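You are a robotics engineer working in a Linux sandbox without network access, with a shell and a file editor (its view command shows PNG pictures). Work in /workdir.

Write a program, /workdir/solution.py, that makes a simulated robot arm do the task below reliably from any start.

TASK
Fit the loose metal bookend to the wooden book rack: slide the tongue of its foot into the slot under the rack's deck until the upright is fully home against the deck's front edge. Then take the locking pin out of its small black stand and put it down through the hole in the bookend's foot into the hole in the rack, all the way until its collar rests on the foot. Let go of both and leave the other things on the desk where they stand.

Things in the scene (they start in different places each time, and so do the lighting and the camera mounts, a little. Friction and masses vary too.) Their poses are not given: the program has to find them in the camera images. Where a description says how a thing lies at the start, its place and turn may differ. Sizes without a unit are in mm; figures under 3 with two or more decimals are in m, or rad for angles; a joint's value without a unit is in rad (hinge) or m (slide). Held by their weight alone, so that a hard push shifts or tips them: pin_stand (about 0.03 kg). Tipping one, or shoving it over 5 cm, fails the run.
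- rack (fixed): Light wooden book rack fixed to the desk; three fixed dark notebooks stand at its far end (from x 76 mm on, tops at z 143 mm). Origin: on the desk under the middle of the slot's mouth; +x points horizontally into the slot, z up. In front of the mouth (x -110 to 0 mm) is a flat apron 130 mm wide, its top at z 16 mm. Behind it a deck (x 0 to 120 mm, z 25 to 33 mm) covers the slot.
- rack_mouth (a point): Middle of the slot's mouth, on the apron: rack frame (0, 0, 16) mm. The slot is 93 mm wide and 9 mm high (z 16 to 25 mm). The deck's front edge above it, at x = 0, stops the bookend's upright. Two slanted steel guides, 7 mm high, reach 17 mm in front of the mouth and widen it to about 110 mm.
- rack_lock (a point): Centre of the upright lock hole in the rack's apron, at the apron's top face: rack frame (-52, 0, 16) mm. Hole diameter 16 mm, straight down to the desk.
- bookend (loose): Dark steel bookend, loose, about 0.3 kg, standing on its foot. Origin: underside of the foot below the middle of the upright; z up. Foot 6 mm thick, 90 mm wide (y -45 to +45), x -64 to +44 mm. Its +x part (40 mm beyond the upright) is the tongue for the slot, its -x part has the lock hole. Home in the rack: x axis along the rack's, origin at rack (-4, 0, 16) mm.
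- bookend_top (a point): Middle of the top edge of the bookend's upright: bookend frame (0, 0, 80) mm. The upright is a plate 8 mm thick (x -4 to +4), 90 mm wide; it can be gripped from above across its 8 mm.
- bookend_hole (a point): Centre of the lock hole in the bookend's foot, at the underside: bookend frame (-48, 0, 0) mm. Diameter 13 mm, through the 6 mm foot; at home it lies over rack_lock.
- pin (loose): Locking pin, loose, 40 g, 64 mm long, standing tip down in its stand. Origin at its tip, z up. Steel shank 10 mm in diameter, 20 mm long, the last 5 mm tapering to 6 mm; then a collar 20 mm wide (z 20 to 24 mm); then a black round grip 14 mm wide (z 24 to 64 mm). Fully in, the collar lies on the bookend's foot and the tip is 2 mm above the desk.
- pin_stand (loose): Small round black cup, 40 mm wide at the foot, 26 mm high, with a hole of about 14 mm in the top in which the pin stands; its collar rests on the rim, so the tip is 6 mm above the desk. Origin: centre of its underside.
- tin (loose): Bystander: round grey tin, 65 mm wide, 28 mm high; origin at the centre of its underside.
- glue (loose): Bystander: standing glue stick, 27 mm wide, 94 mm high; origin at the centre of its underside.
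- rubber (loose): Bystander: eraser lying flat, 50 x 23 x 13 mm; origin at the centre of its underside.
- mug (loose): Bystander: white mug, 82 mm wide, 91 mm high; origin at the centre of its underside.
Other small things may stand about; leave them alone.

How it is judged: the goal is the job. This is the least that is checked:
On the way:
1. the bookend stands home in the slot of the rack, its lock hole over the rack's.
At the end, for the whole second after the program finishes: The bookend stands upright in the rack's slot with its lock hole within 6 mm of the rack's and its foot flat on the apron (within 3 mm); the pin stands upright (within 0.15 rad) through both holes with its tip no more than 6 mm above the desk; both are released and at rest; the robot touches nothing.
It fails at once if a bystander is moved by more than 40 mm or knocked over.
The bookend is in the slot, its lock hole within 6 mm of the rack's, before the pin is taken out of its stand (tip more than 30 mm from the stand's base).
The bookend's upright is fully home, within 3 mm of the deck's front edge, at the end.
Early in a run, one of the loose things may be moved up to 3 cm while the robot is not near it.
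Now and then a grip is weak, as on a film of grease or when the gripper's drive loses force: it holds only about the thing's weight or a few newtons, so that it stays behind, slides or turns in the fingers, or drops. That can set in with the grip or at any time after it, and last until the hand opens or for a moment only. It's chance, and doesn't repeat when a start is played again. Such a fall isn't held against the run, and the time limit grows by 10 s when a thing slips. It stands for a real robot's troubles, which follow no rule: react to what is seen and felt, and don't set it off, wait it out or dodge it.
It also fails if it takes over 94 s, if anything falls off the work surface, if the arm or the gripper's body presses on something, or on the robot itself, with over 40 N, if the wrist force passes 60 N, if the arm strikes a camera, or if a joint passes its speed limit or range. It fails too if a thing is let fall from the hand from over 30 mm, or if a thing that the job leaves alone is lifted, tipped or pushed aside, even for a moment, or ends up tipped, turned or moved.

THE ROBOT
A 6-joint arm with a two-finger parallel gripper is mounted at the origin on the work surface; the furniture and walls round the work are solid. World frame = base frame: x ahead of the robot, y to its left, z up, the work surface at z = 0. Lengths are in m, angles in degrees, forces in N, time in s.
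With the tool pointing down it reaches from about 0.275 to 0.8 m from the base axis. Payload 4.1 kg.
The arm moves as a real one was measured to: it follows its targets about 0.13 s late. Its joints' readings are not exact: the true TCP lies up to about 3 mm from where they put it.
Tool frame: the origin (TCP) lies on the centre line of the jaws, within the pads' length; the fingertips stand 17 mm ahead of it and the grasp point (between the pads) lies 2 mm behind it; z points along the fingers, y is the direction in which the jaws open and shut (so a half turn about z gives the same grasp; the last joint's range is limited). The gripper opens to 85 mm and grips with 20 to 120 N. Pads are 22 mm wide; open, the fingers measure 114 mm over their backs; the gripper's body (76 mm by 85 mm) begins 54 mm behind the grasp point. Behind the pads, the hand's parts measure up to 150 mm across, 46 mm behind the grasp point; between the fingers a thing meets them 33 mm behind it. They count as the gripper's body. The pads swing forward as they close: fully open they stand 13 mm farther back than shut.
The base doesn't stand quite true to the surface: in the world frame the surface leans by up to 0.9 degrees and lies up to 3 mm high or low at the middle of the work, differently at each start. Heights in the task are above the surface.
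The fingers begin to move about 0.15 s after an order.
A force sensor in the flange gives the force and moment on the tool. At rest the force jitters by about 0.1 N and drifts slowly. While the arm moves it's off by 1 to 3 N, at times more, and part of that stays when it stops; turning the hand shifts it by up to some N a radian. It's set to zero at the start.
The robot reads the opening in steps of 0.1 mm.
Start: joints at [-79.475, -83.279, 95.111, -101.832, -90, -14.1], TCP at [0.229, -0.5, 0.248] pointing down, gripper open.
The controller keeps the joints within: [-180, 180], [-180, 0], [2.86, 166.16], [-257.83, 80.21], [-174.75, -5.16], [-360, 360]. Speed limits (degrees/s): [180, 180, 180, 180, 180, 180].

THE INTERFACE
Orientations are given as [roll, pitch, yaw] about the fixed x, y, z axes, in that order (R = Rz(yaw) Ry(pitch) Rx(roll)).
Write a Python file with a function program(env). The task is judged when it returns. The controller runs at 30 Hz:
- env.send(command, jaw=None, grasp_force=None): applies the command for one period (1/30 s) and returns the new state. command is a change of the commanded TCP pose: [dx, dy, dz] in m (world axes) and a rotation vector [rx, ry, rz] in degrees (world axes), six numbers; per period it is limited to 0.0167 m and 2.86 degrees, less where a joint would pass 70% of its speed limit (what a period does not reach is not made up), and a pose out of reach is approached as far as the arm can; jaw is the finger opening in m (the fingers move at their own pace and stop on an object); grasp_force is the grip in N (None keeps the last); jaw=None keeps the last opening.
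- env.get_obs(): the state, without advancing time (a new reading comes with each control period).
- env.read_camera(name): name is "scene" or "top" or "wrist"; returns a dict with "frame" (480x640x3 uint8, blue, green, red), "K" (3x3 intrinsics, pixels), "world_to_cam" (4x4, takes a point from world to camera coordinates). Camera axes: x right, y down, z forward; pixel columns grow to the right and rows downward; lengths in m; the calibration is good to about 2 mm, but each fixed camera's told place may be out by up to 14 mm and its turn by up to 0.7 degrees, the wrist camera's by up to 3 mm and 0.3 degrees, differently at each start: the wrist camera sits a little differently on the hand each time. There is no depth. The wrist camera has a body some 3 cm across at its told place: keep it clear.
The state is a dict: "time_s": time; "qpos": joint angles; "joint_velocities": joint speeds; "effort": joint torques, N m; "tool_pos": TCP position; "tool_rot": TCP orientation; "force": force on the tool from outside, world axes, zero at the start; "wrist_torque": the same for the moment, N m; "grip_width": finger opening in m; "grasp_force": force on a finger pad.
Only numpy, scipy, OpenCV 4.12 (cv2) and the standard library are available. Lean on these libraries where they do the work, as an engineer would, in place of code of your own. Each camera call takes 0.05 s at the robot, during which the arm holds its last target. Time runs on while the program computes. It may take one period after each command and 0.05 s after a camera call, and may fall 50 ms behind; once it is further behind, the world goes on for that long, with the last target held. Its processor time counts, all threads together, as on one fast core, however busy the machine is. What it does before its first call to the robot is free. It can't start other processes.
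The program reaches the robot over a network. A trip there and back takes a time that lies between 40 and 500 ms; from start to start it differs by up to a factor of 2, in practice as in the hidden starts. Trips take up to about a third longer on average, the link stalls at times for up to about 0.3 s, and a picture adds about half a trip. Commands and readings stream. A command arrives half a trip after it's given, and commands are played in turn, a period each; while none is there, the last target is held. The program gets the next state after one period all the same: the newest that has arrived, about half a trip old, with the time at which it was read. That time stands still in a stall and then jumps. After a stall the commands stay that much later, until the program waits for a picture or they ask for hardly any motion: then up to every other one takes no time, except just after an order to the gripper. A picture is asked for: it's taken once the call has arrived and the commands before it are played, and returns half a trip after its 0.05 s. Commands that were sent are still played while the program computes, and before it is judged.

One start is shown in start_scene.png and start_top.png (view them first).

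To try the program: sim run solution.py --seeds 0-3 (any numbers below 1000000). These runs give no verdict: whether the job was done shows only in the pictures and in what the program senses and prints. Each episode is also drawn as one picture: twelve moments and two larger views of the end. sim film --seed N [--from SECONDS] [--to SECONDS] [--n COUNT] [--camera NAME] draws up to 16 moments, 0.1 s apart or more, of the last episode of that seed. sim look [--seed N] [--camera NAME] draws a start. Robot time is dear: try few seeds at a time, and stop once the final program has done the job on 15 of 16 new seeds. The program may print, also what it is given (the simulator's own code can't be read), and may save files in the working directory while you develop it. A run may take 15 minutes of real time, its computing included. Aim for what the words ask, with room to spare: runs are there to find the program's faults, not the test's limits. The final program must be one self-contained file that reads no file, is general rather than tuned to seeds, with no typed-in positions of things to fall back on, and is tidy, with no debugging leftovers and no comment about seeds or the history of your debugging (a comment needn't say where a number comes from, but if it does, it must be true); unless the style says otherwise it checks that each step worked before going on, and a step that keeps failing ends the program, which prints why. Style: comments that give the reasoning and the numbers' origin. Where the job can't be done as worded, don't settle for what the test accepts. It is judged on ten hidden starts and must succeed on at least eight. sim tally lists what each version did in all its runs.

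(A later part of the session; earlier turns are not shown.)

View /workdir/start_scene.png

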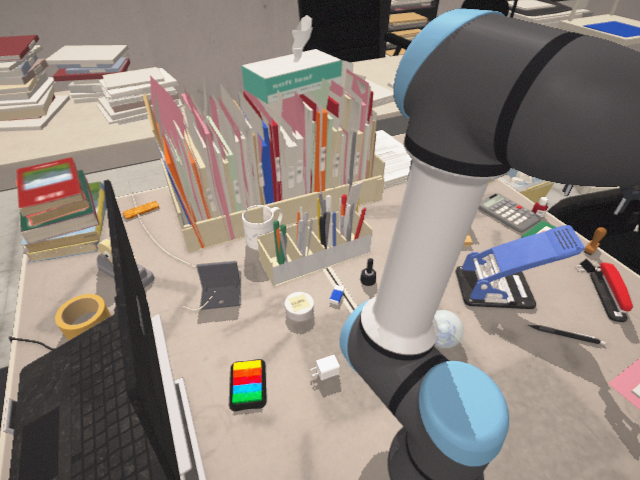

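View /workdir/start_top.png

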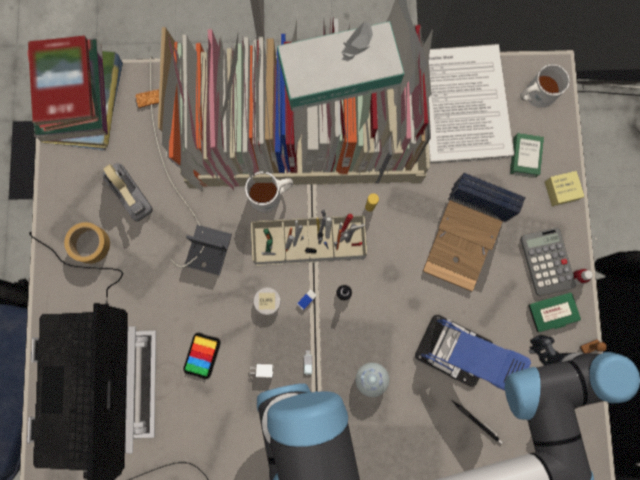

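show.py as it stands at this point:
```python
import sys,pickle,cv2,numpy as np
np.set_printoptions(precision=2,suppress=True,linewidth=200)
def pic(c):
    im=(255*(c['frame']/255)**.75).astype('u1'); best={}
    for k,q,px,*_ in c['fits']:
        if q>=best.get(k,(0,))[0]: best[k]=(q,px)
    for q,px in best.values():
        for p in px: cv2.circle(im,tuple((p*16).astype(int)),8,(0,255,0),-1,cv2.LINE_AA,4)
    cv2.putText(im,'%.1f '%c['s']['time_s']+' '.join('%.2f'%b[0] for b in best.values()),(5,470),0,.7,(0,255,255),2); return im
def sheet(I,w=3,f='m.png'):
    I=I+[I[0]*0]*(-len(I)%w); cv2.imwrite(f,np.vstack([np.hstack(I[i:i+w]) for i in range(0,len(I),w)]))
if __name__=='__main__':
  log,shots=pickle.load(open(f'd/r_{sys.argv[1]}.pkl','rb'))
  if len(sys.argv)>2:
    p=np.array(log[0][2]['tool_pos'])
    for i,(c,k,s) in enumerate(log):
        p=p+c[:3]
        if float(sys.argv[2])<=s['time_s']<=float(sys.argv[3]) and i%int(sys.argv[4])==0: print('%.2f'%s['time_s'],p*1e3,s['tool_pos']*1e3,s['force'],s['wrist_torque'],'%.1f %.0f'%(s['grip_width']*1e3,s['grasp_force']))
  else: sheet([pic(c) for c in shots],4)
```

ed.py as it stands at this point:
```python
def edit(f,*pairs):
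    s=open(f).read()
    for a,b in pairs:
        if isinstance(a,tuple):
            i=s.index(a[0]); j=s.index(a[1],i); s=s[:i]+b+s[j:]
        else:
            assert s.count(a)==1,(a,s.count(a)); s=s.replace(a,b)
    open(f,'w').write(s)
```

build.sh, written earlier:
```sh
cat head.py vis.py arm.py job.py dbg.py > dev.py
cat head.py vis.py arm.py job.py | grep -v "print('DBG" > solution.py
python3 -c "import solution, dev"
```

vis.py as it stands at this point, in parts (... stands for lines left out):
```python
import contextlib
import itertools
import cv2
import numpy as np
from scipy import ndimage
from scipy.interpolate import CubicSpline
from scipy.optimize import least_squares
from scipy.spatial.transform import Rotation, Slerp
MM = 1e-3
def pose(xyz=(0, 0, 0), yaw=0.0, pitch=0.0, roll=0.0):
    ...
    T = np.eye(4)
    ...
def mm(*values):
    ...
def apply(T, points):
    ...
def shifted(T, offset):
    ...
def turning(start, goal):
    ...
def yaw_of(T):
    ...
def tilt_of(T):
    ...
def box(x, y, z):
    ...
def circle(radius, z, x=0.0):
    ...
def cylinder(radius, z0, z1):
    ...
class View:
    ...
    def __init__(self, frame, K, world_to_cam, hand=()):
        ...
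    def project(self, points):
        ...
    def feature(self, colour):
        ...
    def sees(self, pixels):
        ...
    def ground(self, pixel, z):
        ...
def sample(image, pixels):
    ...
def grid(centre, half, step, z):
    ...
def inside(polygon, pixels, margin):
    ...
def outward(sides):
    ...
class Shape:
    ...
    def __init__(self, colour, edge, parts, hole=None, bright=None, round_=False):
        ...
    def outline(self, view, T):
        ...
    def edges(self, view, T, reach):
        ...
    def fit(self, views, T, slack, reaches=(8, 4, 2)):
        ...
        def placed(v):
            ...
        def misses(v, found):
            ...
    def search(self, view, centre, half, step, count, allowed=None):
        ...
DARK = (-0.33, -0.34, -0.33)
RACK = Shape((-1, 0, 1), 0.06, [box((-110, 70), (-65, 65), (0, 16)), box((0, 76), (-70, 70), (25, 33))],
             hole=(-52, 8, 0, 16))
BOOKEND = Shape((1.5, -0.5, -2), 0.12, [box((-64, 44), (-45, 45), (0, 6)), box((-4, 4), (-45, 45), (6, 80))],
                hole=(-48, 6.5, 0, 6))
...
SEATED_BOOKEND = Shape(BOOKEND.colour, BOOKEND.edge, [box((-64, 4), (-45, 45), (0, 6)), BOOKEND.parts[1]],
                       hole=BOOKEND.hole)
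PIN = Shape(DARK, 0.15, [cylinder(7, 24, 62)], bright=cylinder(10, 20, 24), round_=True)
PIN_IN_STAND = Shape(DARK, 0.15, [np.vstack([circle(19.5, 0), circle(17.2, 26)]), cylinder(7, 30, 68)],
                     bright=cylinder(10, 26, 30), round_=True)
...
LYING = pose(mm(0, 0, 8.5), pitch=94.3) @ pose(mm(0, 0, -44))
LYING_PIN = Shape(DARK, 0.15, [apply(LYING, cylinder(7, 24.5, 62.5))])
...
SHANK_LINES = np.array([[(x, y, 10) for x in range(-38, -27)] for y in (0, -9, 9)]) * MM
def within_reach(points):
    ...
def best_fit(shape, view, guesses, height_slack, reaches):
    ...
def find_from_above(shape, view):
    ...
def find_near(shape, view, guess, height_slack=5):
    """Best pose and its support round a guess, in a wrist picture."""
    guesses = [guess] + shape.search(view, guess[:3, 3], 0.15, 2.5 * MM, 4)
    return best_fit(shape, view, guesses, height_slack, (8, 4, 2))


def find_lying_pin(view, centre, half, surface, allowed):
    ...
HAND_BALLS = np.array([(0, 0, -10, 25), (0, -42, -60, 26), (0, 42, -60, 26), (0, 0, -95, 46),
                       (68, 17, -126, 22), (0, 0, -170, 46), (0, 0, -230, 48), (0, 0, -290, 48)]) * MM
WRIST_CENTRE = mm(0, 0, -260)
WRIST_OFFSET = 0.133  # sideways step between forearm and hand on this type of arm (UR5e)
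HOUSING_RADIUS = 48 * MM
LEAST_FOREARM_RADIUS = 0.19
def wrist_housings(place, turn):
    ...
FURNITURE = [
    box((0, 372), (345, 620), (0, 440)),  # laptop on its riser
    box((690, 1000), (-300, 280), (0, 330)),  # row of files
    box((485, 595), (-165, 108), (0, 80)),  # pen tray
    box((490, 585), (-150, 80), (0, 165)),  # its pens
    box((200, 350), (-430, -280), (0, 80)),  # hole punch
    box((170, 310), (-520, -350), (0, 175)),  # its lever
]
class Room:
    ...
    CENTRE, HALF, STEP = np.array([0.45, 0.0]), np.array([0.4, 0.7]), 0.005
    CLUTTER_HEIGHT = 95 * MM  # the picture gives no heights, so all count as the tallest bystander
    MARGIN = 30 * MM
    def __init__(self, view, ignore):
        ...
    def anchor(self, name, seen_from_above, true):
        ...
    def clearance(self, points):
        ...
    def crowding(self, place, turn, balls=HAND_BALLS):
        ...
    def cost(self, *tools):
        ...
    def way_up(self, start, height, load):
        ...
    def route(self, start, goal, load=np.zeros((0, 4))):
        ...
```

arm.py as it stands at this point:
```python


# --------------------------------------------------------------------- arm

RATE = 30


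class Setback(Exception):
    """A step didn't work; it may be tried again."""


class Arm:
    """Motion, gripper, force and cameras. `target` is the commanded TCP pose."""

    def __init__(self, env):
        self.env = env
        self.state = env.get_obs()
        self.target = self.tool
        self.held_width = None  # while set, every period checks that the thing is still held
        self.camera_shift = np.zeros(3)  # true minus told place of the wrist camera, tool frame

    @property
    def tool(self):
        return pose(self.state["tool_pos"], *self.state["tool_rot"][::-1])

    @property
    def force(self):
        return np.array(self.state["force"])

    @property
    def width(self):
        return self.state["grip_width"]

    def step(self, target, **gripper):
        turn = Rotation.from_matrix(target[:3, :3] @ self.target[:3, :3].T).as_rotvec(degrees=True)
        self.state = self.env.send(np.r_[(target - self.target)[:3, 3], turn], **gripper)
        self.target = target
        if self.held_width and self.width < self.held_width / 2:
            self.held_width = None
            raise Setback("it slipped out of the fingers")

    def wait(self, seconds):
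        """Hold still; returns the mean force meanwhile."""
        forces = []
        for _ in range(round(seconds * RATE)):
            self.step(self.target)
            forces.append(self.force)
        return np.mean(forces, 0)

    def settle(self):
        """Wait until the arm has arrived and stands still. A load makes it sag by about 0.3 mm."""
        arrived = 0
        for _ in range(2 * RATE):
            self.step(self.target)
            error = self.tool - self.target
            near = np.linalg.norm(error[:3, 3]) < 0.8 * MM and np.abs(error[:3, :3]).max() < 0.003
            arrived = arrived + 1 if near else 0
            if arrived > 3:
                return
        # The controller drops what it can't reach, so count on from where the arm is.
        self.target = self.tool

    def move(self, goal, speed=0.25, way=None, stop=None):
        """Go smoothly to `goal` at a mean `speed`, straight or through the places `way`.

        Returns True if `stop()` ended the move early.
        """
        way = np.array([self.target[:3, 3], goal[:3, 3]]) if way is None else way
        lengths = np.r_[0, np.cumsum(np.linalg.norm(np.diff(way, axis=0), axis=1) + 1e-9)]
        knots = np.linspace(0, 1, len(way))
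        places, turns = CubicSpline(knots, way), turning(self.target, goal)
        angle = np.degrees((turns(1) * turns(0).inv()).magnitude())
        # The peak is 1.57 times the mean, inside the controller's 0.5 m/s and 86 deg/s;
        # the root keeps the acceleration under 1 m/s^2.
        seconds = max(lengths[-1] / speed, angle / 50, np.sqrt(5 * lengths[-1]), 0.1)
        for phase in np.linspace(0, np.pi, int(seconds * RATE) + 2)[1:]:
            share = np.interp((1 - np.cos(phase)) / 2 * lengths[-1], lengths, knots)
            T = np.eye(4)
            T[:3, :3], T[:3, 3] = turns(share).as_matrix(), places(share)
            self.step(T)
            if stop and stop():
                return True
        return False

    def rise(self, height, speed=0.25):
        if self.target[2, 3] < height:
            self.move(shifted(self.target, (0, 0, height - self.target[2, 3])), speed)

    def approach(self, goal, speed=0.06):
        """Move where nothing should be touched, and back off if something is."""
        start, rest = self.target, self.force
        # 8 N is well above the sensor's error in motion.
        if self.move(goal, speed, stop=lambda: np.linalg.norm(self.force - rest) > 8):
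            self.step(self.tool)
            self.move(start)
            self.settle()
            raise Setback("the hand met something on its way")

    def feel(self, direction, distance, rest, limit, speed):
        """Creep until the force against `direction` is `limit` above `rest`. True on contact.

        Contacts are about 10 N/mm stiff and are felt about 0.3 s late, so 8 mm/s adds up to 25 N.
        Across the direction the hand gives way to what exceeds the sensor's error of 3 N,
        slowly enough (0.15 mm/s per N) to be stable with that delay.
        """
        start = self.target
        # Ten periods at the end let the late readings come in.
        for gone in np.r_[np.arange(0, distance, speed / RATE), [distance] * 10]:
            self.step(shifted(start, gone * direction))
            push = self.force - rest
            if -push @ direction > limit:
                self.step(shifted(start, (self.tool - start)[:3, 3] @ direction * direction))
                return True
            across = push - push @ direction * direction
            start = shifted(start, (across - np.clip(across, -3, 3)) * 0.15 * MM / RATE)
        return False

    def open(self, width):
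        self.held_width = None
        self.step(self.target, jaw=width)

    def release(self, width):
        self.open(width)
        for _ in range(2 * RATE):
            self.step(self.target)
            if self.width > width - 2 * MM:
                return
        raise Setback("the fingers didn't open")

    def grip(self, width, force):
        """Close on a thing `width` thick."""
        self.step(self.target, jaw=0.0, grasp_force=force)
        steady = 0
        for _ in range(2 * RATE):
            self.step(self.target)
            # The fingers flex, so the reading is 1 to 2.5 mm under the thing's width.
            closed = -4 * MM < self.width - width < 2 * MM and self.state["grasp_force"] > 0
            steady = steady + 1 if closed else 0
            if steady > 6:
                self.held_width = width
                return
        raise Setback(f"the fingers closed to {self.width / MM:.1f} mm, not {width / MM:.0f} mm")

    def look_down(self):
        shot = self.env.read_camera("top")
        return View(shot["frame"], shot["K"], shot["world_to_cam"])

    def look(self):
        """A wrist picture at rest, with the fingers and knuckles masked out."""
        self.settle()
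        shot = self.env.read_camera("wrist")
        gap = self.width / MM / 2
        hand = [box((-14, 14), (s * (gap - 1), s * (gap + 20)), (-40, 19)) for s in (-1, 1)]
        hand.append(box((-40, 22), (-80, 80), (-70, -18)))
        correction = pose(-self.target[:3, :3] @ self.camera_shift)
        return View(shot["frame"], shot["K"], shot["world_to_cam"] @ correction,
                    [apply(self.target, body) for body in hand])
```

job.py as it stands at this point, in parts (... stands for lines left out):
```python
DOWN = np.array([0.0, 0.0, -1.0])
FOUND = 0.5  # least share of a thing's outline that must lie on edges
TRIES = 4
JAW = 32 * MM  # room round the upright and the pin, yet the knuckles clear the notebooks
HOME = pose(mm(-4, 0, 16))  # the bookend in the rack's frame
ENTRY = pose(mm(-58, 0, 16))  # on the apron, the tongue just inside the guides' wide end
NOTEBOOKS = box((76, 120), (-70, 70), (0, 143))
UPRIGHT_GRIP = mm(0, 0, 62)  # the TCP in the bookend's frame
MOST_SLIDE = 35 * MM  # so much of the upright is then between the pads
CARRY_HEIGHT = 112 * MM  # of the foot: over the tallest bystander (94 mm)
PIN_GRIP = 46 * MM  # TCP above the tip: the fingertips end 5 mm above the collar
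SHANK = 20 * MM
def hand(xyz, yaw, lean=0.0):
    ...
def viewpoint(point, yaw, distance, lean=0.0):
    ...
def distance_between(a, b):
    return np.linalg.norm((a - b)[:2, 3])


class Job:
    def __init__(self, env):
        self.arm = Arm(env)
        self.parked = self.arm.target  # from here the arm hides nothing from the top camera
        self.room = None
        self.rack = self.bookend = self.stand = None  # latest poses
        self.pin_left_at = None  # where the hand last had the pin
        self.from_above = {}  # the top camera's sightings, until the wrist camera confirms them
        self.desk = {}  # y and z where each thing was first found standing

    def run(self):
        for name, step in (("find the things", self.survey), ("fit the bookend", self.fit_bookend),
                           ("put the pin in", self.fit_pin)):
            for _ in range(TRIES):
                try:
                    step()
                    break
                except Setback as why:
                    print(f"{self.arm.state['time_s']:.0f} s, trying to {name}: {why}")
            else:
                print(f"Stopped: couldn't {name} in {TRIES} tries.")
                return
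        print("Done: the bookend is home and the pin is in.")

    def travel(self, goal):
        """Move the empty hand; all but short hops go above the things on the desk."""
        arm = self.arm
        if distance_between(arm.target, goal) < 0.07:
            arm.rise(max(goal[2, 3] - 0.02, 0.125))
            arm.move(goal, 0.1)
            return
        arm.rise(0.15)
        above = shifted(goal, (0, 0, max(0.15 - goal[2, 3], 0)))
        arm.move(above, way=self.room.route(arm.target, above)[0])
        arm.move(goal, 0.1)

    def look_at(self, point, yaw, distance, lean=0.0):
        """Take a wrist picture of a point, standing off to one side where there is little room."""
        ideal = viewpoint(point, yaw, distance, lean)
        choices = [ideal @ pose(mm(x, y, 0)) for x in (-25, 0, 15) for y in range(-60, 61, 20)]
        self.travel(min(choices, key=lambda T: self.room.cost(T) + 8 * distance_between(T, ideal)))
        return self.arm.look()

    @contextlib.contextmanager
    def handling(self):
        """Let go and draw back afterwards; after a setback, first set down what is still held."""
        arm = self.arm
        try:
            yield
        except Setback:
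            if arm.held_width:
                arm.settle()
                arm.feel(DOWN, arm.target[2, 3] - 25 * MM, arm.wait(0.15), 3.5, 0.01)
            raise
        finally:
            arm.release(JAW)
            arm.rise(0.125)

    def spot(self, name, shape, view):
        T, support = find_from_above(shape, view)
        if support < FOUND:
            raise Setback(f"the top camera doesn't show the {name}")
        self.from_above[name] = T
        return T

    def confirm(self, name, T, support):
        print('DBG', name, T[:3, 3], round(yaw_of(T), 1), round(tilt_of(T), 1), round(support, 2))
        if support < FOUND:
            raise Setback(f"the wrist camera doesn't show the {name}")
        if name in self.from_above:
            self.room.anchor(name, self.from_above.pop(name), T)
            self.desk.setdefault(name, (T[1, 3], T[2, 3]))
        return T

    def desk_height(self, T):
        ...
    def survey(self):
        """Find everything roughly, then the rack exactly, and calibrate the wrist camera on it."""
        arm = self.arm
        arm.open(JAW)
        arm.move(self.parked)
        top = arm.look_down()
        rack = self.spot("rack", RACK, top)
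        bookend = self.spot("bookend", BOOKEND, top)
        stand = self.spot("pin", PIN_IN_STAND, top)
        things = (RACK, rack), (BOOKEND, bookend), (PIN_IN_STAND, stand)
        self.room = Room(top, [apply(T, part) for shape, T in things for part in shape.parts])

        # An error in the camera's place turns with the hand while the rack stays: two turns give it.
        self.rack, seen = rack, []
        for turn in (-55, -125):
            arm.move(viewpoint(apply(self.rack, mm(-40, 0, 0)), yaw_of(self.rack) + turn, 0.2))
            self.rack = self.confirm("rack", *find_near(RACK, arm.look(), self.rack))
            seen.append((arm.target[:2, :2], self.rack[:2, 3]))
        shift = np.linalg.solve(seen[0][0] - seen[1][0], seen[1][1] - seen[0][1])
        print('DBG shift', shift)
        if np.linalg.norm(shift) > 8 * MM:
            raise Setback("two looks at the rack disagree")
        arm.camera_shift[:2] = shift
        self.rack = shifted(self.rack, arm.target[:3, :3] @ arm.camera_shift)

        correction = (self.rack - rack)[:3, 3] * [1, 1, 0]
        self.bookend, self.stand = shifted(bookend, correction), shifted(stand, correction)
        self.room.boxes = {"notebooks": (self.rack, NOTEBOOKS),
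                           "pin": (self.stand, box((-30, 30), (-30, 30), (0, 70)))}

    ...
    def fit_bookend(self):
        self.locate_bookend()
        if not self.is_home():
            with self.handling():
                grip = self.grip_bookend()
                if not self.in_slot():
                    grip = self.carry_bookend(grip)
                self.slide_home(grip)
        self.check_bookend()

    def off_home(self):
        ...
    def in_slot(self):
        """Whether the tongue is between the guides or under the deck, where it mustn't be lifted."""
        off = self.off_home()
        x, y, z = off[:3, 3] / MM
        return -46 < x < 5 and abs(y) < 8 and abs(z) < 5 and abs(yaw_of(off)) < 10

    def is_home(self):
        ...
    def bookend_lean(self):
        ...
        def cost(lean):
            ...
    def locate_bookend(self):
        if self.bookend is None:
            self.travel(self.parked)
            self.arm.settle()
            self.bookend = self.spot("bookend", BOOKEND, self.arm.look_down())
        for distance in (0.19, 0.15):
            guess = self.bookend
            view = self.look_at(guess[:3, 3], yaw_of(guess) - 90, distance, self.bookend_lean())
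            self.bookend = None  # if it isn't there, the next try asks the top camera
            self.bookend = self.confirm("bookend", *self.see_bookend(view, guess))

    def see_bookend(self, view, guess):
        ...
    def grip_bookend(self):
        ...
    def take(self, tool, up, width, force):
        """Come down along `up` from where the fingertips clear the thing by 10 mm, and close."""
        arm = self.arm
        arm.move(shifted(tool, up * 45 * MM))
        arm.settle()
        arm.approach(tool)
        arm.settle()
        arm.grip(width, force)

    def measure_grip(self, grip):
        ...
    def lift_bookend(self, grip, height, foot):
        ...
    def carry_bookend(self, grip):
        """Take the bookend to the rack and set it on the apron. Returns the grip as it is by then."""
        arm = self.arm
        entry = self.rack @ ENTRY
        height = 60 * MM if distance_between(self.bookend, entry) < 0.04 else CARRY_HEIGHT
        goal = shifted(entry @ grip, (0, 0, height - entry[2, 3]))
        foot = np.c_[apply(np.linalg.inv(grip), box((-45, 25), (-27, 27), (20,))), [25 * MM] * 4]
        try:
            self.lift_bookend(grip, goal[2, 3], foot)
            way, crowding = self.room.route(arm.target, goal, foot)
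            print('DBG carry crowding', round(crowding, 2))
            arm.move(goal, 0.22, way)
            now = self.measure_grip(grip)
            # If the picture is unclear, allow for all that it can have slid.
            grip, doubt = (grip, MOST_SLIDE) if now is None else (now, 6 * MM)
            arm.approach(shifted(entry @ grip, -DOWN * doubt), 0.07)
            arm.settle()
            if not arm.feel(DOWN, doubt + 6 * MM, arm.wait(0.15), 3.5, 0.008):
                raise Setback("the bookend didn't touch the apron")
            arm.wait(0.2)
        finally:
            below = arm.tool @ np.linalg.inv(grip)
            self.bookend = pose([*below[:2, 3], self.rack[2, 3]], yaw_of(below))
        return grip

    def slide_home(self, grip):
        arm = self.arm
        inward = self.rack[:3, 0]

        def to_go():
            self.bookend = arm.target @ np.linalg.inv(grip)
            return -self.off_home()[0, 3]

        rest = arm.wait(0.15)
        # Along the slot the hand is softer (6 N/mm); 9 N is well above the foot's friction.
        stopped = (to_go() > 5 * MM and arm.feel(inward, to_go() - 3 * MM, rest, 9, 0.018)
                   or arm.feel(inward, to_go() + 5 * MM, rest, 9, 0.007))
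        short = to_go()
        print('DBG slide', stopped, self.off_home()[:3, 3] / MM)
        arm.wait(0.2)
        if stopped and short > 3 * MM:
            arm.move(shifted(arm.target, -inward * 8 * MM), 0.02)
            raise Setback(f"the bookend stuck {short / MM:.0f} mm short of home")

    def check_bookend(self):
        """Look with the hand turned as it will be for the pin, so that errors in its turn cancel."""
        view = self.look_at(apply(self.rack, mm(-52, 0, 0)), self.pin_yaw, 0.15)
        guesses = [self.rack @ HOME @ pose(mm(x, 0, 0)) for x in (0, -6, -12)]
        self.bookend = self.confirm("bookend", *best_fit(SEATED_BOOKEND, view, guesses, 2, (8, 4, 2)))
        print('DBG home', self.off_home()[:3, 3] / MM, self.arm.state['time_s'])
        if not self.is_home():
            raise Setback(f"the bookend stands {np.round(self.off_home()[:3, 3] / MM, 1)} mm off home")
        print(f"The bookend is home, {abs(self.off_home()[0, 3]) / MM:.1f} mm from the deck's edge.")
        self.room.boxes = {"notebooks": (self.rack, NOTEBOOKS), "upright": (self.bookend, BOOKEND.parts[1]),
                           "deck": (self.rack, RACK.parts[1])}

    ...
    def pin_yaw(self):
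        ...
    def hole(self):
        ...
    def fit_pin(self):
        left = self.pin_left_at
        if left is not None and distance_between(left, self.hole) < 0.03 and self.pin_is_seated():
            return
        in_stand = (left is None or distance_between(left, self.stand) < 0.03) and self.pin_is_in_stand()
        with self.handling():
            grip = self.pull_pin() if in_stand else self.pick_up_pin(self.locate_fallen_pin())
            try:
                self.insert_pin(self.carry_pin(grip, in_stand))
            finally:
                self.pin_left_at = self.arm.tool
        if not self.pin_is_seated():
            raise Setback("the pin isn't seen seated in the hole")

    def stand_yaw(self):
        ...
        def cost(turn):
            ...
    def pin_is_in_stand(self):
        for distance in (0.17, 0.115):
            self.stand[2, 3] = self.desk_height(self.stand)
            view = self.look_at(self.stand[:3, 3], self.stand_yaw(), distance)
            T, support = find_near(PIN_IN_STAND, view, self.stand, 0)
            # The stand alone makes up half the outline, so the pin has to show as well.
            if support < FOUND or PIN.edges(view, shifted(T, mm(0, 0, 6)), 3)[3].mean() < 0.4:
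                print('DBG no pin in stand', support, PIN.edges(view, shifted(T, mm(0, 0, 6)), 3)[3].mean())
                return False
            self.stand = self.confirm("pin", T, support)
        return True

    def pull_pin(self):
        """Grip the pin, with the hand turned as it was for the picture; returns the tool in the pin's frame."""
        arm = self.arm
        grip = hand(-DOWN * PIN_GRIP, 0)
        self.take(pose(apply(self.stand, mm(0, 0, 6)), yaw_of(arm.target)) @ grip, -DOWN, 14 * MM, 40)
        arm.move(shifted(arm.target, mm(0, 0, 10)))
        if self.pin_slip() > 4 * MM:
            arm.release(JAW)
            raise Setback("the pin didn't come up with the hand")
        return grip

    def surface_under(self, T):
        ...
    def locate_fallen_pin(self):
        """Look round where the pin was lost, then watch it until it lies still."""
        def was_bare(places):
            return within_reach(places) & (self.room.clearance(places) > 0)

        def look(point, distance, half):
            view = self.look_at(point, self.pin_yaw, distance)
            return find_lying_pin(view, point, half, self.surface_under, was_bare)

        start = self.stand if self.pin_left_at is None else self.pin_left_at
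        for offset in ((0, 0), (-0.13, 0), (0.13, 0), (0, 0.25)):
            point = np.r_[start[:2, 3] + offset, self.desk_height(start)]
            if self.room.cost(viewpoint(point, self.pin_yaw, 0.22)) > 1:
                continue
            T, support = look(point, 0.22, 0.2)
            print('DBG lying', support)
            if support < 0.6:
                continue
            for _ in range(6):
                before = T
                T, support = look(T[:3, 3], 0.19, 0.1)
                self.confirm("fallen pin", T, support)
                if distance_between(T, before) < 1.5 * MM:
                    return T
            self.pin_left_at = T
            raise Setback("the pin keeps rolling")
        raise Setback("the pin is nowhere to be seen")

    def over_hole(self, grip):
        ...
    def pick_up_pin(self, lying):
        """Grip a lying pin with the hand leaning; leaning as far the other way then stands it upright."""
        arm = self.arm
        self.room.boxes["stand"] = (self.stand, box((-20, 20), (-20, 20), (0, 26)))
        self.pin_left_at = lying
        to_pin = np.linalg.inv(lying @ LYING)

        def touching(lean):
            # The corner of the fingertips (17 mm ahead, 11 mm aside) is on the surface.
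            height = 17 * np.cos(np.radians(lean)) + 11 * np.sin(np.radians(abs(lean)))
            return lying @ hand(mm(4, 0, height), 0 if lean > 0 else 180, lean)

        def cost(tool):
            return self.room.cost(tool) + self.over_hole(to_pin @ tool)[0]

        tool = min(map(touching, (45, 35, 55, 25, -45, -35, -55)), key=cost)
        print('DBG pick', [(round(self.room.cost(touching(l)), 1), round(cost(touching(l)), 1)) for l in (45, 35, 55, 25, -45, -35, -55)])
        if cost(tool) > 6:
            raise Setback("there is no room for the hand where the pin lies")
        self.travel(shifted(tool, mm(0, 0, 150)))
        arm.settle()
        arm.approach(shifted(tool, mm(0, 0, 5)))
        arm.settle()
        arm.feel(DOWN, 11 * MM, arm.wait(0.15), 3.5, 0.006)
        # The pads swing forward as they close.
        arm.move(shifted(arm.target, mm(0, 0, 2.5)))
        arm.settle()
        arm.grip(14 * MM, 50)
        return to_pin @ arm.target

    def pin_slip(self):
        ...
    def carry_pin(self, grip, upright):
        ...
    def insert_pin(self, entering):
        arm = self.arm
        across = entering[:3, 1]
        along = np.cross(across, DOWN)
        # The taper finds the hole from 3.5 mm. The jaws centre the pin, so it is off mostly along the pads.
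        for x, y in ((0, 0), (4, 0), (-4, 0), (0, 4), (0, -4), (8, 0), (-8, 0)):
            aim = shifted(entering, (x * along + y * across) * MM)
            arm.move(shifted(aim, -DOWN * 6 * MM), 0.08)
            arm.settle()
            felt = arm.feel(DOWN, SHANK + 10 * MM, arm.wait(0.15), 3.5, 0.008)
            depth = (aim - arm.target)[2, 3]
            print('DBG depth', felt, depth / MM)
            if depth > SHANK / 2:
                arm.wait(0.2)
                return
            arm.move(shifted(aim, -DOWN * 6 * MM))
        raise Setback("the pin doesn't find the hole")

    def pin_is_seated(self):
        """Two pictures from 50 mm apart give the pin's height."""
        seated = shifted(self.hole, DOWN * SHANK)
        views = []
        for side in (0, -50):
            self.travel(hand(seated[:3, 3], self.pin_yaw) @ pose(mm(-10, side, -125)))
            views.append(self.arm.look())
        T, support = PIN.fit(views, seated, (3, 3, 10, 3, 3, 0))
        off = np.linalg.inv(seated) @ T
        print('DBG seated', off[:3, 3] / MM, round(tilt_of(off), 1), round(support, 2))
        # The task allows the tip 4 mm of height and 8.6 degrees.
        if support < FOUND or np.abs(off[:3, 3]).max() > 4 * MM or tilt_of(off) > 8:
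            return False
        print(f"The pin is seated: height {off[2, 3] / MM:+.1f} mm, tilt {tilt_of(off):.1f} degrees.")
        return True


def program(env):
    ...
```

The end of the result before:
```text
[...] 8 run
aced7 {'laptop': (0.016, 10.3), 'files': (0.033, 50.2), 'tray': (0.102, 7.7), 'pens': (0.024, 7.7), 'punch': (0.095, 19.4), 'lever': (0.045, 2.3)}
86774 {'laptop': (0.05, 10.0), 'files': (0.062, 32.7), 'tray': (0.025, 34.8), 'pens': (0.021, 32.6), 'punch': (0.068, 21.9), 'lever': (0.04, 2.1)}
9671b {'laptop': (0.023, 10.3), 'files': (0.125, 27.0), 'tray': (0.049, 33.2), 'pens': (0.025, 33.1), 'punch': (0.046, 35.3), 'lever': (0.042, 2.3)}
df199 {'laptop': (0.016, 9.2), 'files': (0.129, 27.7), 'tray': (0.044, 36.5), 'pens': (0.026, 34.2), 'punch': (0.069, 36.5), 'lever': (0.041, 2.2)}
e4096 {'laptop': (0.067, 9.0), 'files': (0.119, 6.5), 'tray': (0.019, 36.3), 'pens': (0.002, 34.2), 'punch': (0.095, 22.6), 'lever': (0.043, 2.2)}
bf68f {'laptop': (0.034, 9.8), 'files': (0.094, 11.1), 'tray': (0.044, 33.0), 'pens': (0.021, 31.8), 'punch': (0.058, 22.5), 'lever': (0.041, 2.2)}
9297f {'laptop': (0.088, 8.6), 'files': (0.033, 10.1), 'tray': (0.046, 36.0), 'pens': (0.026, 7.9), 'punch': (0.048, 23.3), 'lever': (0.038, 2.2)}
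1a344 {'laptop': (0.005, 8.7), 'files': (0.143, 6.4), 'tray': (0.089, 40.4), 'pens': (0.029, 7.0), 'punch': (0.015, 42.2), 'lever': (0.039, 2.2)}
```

```bash
cd /workdir; python3 -c "
from show import *
log,sh=pickle.load(open('d/r_aced7.pkl','rb')); sheet([pic(sh[i]) for i in (0,1,2,8,9)],3)
for f in sh[1]['fits']: print(f[1],f[3][:3,3]*1e3,np.degrees(np.arctan2(f[3][1,0],f[3][0,0])))
log,sh=pickle.load(open('d/r_bf68f.pkl','rb')); F=np.array([s['force'] for _,_,s in log]); i=np.linalg.norm(F,axis=1).argmax()
for c,k,s in log[i-14:i+4]: print(s['time_s'],c[:3]*1e3,s['tool_pos']*1e3,s['force'],s['wrist_torque'])
"
```

View /workdir/m.png

```text
0.31397444009780884 [ 584.82 -395.33   -0.22] -23.85817816727775
0.4449009597301483 [ 566.37 -365.59    2.71] 156.21594090326076
0.503568708896637 [ 603.57 -375.96   -2.41] -23.84633788548495
0.308969110250473 [ 625.57 -342.47    3.23] 66.20081929698264
0.2540225088596344 [ 613.72 -373.78   -1.77] -113.6852438612894
26.4333 [ 0.23 -0.03 -0.01] [ 500.81 -303.19   81.25] [-2.04 -0.33 10.62] [0.15 1.43 0.06]
26.4667 [ 0.23 -0.03 -0.01] [ 501.03 -303.22   81.25] [-2.07  0.01 11.65] [0.12 1.43 0.06]
26.5 [ 0.23 -0.02 -0.  ] [ 501.26 -303.26   81.25] [-1.88 -0.32 11.87] [0.13 1.43 0.07]
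26.5333 [ 0.23 -0.03  0.  ] [ 501.49 -303.29   81.26] [-1.44 -1.09 11.6 ] [0.14 1.45 0.08]
26.5667 [ 0.23 -0.03 -0.  ] [ 501.72 -303.32   81.26] [-1.75 -0.82 11.78] [0.14 1.46 0.07]
26.6 [ 0.23 -0.03  0.  ] [ 501.95 -303.35   81.25] [-1.79 -0.39 11.42] [0.14 1.46 0.08]
26.6333 [ 0.23 -0.03 -0.  ] [ 502.17 -303.37   81.24] [-1.23 -0.2  11.59] [0.12 1.47 0.08]
26.675 [ 0.23 -0.02 -0.  ] [ 502.43 -303.41   81.25] [-4.95  0.93 13.09] [0.43 2.19 0.01]
26.7083 [ 0.23 -0.02  0.  ] [ 502.53 -303.42   81.24] [-7.68  2.07 15.13] [ 0.65  2.78 -0.08]
26.7333 [ 0.23 -0.02  0.  ] [ 502.6  -303.44   81.24] [-9.75  1.89 16.04] [ 0.84  3.27 -0.14]
26.775 [-1.83  0.2   0.  ] [ 502.69 -303.44   81.23] [-13.97   3.52  19.17] [ 1.24  4.32 -0.15]
26.8 [0. 0. 0.] [ 502.72 -303.45   81.23] [-16.59   4.96  20.62] [ 1.45  4.89 -0.17]
26.8333 [0. 0. 0.] [ 502.78 -303.46   81.24] [-19.3    6.32  22.41] [ 1.72  5.64 -0.16]
26.8667 [0. 0. 0.] [ 502.83 -303.46   81.24] [-22.42   7.43  24.58] [ 1.99  6.39 -0.16]
26.9 [0. 0. 0.] [ 502.87 -303.48   81.25] [-24.45   8.3   25.44] [ 2.14  6.83 -0.17]
26.9333 [0. 0. 0.] [ 502.72 -303.53   81.25] [-18.01   5.41  19.9 ] [ 1.52  5.26 -0.16]
26.9667 [0. 0. 0.] [ 502.63 -303.5    81.25] [-12.57   3.42  16.64] [ 0.94  3.94 -0.16]
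27.0 [0. 0. 0.] [ 502.58 -303.5    81.25] [-9.21  1.69 14.78] [ 0.66  3.14 -0.17]
```

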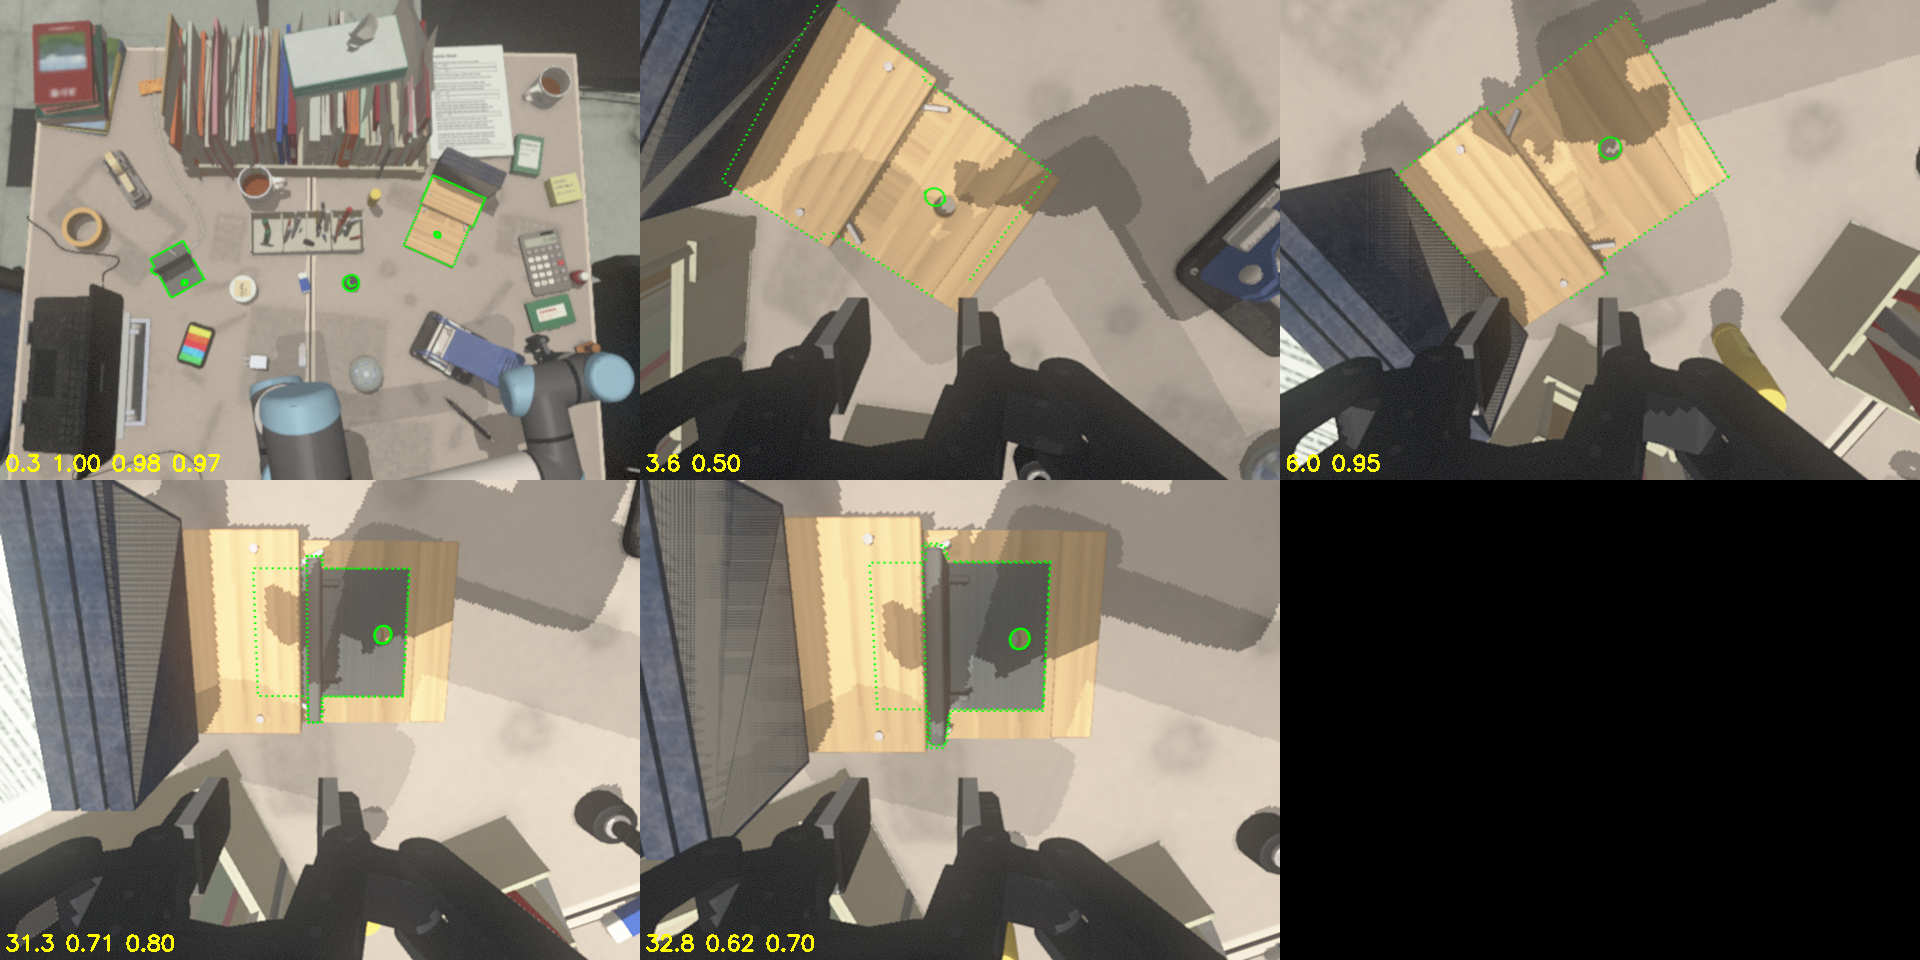

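```bash
cd /workdir; python3 - <<'E'
from ed import edit
edit('vis.py',('''    return best_fit(shape, view, guesses, height_slack, (8, 4, 2))
''','''    first = best_fit(shape, view, guesses, height_slack, (8, 4, 2))
    # Long straight sides can hold a fit that is off along them, so start again from all round it.
    around = [first[0] @ pose(offset) for offset in circle(10, 0)[::4]]
    return max(first, best_fit(shape, view, around, height_slack, (8, 4, 2)), key=lambda fit: fit[1])
'''))
edit('arm.py',
(("    def wait(","    def settle"),'''    def wait(self, seconds):
        for _ in range(round(seconds * RATE)):
            self.step(self.target)

    def tare(self):
        """Come to rest and take the force now as zero: every motion shifts the sensor a little."""
        self.settle()
        forces = []
        for _ in range(4):
            self.step(self.target)
            forces.append(self.state["force"])
        self.zero = np.mean(forces, 0)

'''),
('np.array(self.state["force"])','self.state["force"] - self.zero'),
("        self.held_width = None  # while","        self.zero = np.zeros(3)  # of the force sensor\n        self.held_width = None  # while"),
("        start, rest = self.target, self.force\n","        self.tare()\n        start = self.target\n"),
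("self.force - rest) > 8","self.force) > 8"),
("distance, rest, limit, speed","distance, limit=3.5, speed=0.008"),("is `limit` above `rest`.","passes `limit`."),("push = self.force - rest","push = self.force"))
edit('job.py',
("def handling(self):","def handling(self, floor):"),
('''first set down what is still held."""''','''first set down what is still held.

        floor: the TCP's height when the thing stands on the desk.
        """'''),
('''                arm.settle()
                arm.feel(DOWN, arm.target[2, 3] - 25 * MM, arm.wait(0.15), 3.5, 0.01)''','''                arm.tare()
                arm.feel(DOWN, max(arm.target[2, 3] - floor - self.desk_height(arm.target), 0))'''),
("            with self.handling():\n                grip = self.grip_b","            with self.handling(UPRIGHT_GRIP[2]):\n                grip = self.grip_b"),
("with self.handling():","with self.handling(PIN_GRIP):"),
("def confirm(self, name, T, support):","def confirm(self, name, T, support, least=FOUND):"),
('''        if support < FOUND:
            raise Setback(f"the wrist''','''        if support < least:
            raise Setback(f"the wrist'''),
("arm.look(), self.rack))","arm.look(), self.rack), least=0.7)"),
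('''        arm.settle()
        arm.approach(tool)
        arm.settle()
''','''        arm.approach(tool)
        arm.tare()
'''),
('''            arm.settle()
            if not arm.feel(DOWN, doubt + 6 * MM, arm.wait(0.15), 3.5, 0.008):''','''            arm.tare()
            if not arm.feel(DOWN, doubt + 6 * MM):'''),
("            way, crowding = self.room.route(arm.target, goal, foot)\n            print('DBG carry crowding', round(crowding, 2))\n            arm.move(goal, 0.22, way)","            arm.move(goal, 0.22, self.room.route(arm.target, goal, foot)[0])"),
(("        rest = arm.wait(0.15)\n        # Along","    def check_bookend"),'''        # Along the slot the hand is softer (6 N/mm); 9 N is well above the foot's friction.
        stuck = to_go() > 6 * MM and arm.feel(inward, to_go() - 4 * MM, 9, 0.018)
        if stuck:
            short = to_go()
            # Draw it right out, so that the next try sets it down afresh.
            arm.feel(-inward, (HOME - ENTRY)[0, 3] - short, 15, 0.018)
            to_go()
            arm.release(JAW)
            raise Setback(f"the bookend stuck {short / MM:.0f} mm short of home")
        arm.feel(inward, to_go() + 5 * MM, 9, 0.006)
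        to_go()
        print('DBG slide', self.off_home()[:3, 3] / MM)
        arm.wait(0.2)

'''),
("abs(z) < 5 and","abs(z) < 7 and"),("in (0.17, 0.115)","in (0.19, 0.115)"),
('''        arm.settle()
        arm.approach(shifted(tool, mm(0, 0, 5)))
        arm.settle()
        arm.feel(DOWN, 11 * MM, arm.wait(0.15), 3.5, 0.006)''','''        arm.approach(shifted(tool, mm(0, 0, 5)))
        arm.tare()
        arm.feel(DOWN, 11 * MM, speed=0.006)'''),
('''            arm.settle()
            felt = arm.feel(DOWN, SHANK + 10 * MM, arm.wait(0.15), 3.5, 0.008)''','''            arm.tare()
            arm.feel(DOWN, SHANK + 10 * MM)'''),("felt, depth","depth"),
('''        if support < FOUND or np.abs(off[:3, 3]).max() > 4 * MM or tilt_of(off) > 8:''','''        if support < FOUND or np.linalg.norm(off[:3, 3]) > 7 * MM or off[2, 3] > 3 * MM or tilt_of(off) > 7:'''),
('''lies still."""
''','''lies still."""

'''),
("  # from here the arm hides nothing from the top camera","  # from here the arm leaves the top camera's view free"))
edit('job.py',(("        def to_go():","        # Along"),'''        def to_go():
            return (self.rack @ HOME @ grip - arm.target)[:3, 3] @ inward

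'''),("            to_go()\n            arm.release","            self.bookend = arm.target @ np.linalg.inv(grip)\n            arm.release"),
("        to_go()\n        print","        self.bookend = arm.target @ np.linalg.inv(grip)\n        print"))
E
sh build.sh; cat > t12.py <<'E'
from dev import *
from show import *
import glob
for f in sorted(glob.glob('d/r_*')):
    log,sh=pickle.load(open(f,'rb')); c=sh[0]; v=View(c['frame'],c['K'],c['world_to_cam']); r=[]
    for S in (RACK,BOOKEND,PIN_IN_STAND):
        R=sorted([S.fit([v],T,(10,10,0,0,0,0 if S.round else 10),(3,2)) for T in S.search(v,(.5,0,0),(.3,.65),.004,8,within_reach)],key=lambda r:-r[1]); T=R[0][0]
        r+=[R[0][1],max([q for U,q in R if np.abs(U-T).max()>.2 or distance_between(U,T)>.05]+[0])]
    T=find_from_above(RACK,v)[0]; w=[]
    for c in sh[1:3]:
        v=View(c['frame'],c['K'],c['world_to_cam']); v.free[295:]=0; T,q=find_near(RACK,v,T); w+=[q,T[2,3]*1e3]
    print(f,np.array(r),np.array(w))
E
python3 t12.py; sim run dev.py --seeds 100,105,107 | grep -vE "DBG (lean|pin crowding)|printed|drawn"
```

```text
d/r_08ec1.pkl [0.99 0.38 0.92 0.62 0.93 0.7 ] [0.98 5.34 0.96 6.  ]
d/r_1a344.pkl [1.   0.37 0.97 0.69 1.   0.52] [0.92 1.14 0.97 1.36]
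d/r_2b7c9.pkl [0.96 0.39 1.   0.63 1.   0.47] [0.95 1.51 0.93 1.8 ]
d/r_3595d.pkl [0.98 0.37 0.99 0.62 1.   0.54] [0.98 1.7  0.94 2.05]
d/r_43cfe.pkl [1.   0.39 0.99 0.61 0.95 0.53] [0.98 0.23 0.98 0.3 ]
d/r_4556f.pkl [0.99 0.52 0.99 0.6  1.   0.41] [0.97 2.72 0.94 3.6 ]
d/r_58cab.pkl [0.98 0.59 1.   0.63 1.   0.55] [ 0.95 -3.57  0.98 -3.32]
d/r_59a6f.pkl [1.   0.35 1.   0.62 1.   0.51] [0.98 1.43 0.97 1.75]
d/r_66cbd.pkl [1.   0.54 0.98 0.63 0.98 0.42] [0.95 3.84 0.99 3.99]
d/r_689a1.pkl [0.95 0.58 1.   0.63 1.   0.47] [ 0.97 -6.09  0.91 -5.77]
d/r_6f430.pkl [0.98 0.4  0.97 0.63 1.   0.68] [0.99 0.42 0.95 0.79]
d/r_76d26.pkl [0.98 0.38 0.99 0.62 0.9  0.63] [ 0.92 -1.25  0.97 -0.06]
d/r_86774.pkl [0.94 0.5  0.98 0.63 0.99 0.48] [0.97 1.55 0.95 2.49]
d/r_9297f.pkl [0.98 0.38 0.98 0.61 0.81 0.5 ] [ 0.98 -1.41  0.98 -1.52]
d/r_9671b.pkl [1.   0.35 0.99 0.62 0.99 0.52] [ 0.98 -6.99  0.99 -6.43]
d/r_971af.pkl [1.   0.41 0.99 0.63 1.   0.57] [0.94 5.54 0.95 6.26]
d/r_9de24.pkl [0.83 0.58 0.99 0.63 1.   0.47] [0.87 6.9  0.95 7.43]
d/r_a371a.pkl [1.   0.34 0.99 0.62 0.98 0.52] [ 0.97 -0.98  0.94 -0.48]
d/r_abaf5.pkl [0.94 0.41 0.99 0.63 0.97 0.7 ] [0.93 4.07 0.95 4.65]
d/r_aced7.pkl [1.   0.43 0.98 0.61 0.97 0.45] [ 0.87 -0.35  0.96  0.01]
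d/r_bf68f.pkl [0.99 0.39 0.99 0.65 0.98 0.48] [0.97 4.18 0.95 4.47]
d/r_ca8ab.pkl [0.99 0.34 0.97 0.61 0.98 0.56] [ 0.97 -2.13  0.98 -1.61]
d/r_df199.pkl [0.99 0.36 1.   0.78 1.   0.55] [ 0.97 -2.06  0.95 -1.75]
d/r_e4096.pkl [1.   0.35 1.   0.63 1.   0.5 ] [ 0.97 -2.73  0.97 -2.68]
d/r_f8a59.pkl [1.   0.53 1.   0.64 0.98 0.48] [ 0.96 -3.17  0.97 -2.77]
seed 100: ran (52.41 s, 2.84 s of it while the program computed)
  peaks (forces smoothed over 0.04 s; joint_speed as a share of its limit): {'wrist_N': 21.93, 'joint_speed': 0.44}
    DBG rack [ 0.5951 -0.3721 -0.0003] -23.8 0.0 0.87
    DBG rack [ 0.5951 -0.3724 -0.0001] -23.8 0.0 0.98
    DBG shift [0.0001 0.0002]
    DBG bookend [ 0.4738  0.3128 -0.0005] 30.6 0.0 0.88
    DBG bookend [ 0.474   0.3129 -0.0004] 30.7 0.0 0.95
    DBG grip [0.0062 0.6647 0.076 ] 0.5 1.0
    DBG grip [ 0.0534  0.7973 -0.0247] 0.8 0.93
    DBG grip [ 0.1778  0.866  -0.372 ] 0.6 1.0
    DBG slide [ 0.2617 -0.      0.489 ]
    DBG bookend [ 0.5909 -0.3708  0.015 ] -23.8 0.0 0.85
    DBG home [-0.2256 -0.2266 -0.9098] 32.425
    The bookend is home, 0.2 mm from the deck's edge.
    DBG pin [ 0.4262 -0.1373 -0.0003] 0.0 0.0 1.0
    DBG pin [ 0.4261 -0.137  -0.0003] 0.0 0.0 0.97
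    DBG pin slip [-2.5] 1.119163
    DBG pin slip [-2.5] 1.0420418
    DBG pin slip [-3.] 1.2040071
    DBG depth 19.918827682241375
    DBG seated [-1.3533  0.2201 -0.2566] 1.3 0.9
    The pin is seated: height -0.3 mm, tilt 1.3 degrees.
    Done: the bookend is home and the pin is in.
    log aced7 t 50.9917
seed 105: ran (49.83 s, 2.89 s of it while the program computed)
  peaks (forces smoothed over 0.04 s; joint_speed as a share of its limit): {'wrist_N': 33.51, 'joint_speed': 0.42}
    DBG rack [ 0.5059 -0.3064  0.0042] -6.4 0.0 0.97
    DBG rack [ 0.5035 -0.3035  0.0046] -6.1 0.0 0.94
    DBG shift [-0.0024 -0.0023]
    DBG bookend [0.5286 0.2707 0.0022] 9.0 0.0 0.92
    DBG bookend [0.5287 0.2708 0.0024] 9.1 0.0 0.9
    DBG grip [-0.0298  0.1572  0.2211] 0.3 1.0
    DBG grip [0.0181 0.2951 0.1544] 0.9 0.98
    DBG grip [-0.0528  0.397   0.0411] 0.3 0.98
    DBG slide [ 0.0775  0.0324 -0.1282]
    DBG bookend [ 0.5027 -0.3031  0.0181] -6.4 0.0 0.86
    DBG home [-0.113  -0.4004 -2.5106] 31.525
    The bookend is home, 0.1 mm from the deck's edge.
    DBG pin [ 0.4117 -0.1604  0.0037] 0.0 0.0 0.99
    DBG pin [ 0.4117 -0.1601  0.0037] 0.0 0.0 0.95
    DBG pin slip [-2.5] 1.6515698
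    DBG pin slip [-2.5] 1.6762738
    DBG pin slip [-2.5] 1.6678505
    DBG depth 20.29005624912822
    DBG seated [-1.1292  0.1125 -1.2303] 1.3 0.88
    The pin is seated: height -1.2 mm, tilt 1.3 degrees.
    Done: the bookend is home and the pin is in.
    log bf68f t 48.4083
seed 107: ran (48.94 s, 2.94 s of it while the program computed)
  peaks (forces smoothed over 0.04 s; joint_speed as a share of its limit): {'wrist_N': 17.6, 'joint_speed': 0.45}
    DBG rack [ 0.5141 -0.4092  0.0009] 2.2 0.0 0.93
    DBG rack [ 0.5119 -0.4094  0.0014] 2.4 0.0 0.96
    DBG shift [-0.0019  0.0001]
    DBG bookend [ 0.4291  0.2698 -0.0034] 25.6 0.0 0.94
    DBG bookend [ 0.4289  0.27   -0.0031] 25.6 0.0 0.93
    DBG grip [-0.5447  0.3896  0.5258] 0.3 1.0
    DBG grip [-0.5316  0.4951  0.5885] 0.5 1.0
    DBG grip [-0.5334  0.7274  0.2837] 0.3 0.92
    DBG slide [ 0.2395  0.     -0.9749]
    DBG bookend [ 0.5089 -0.4079  0.0153] 2.2 0.0 0.87
    DBG home [-0.0171 -0.0272 -2.0432] 30.7917
    The bookend is home, 0.0 mm from the deck's edge.
    DBG pin [ 0.363  -0.2424 -0.0002] 0.0 0.0 1.0
    DBG pin [ 0.363  -0.242  -0.0002] 0.0 0.0 0.99
    DBG pin slip [-4.] 1.9390771
    DBG pin slip [-4.5] 1.9744887
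    DBG pin slip [-4.] 1.9375868
    DBG depth 20.103627550067817
    DBG seated [-0.7827 -0.394  -1.1383] 0.7 0.94
    The pin is seated: height -1.1 mm, tilt 0.7 degrees.
    Done: the bookend is home and the pin is in.
    log 1a344 t 47.5417
3 run
```

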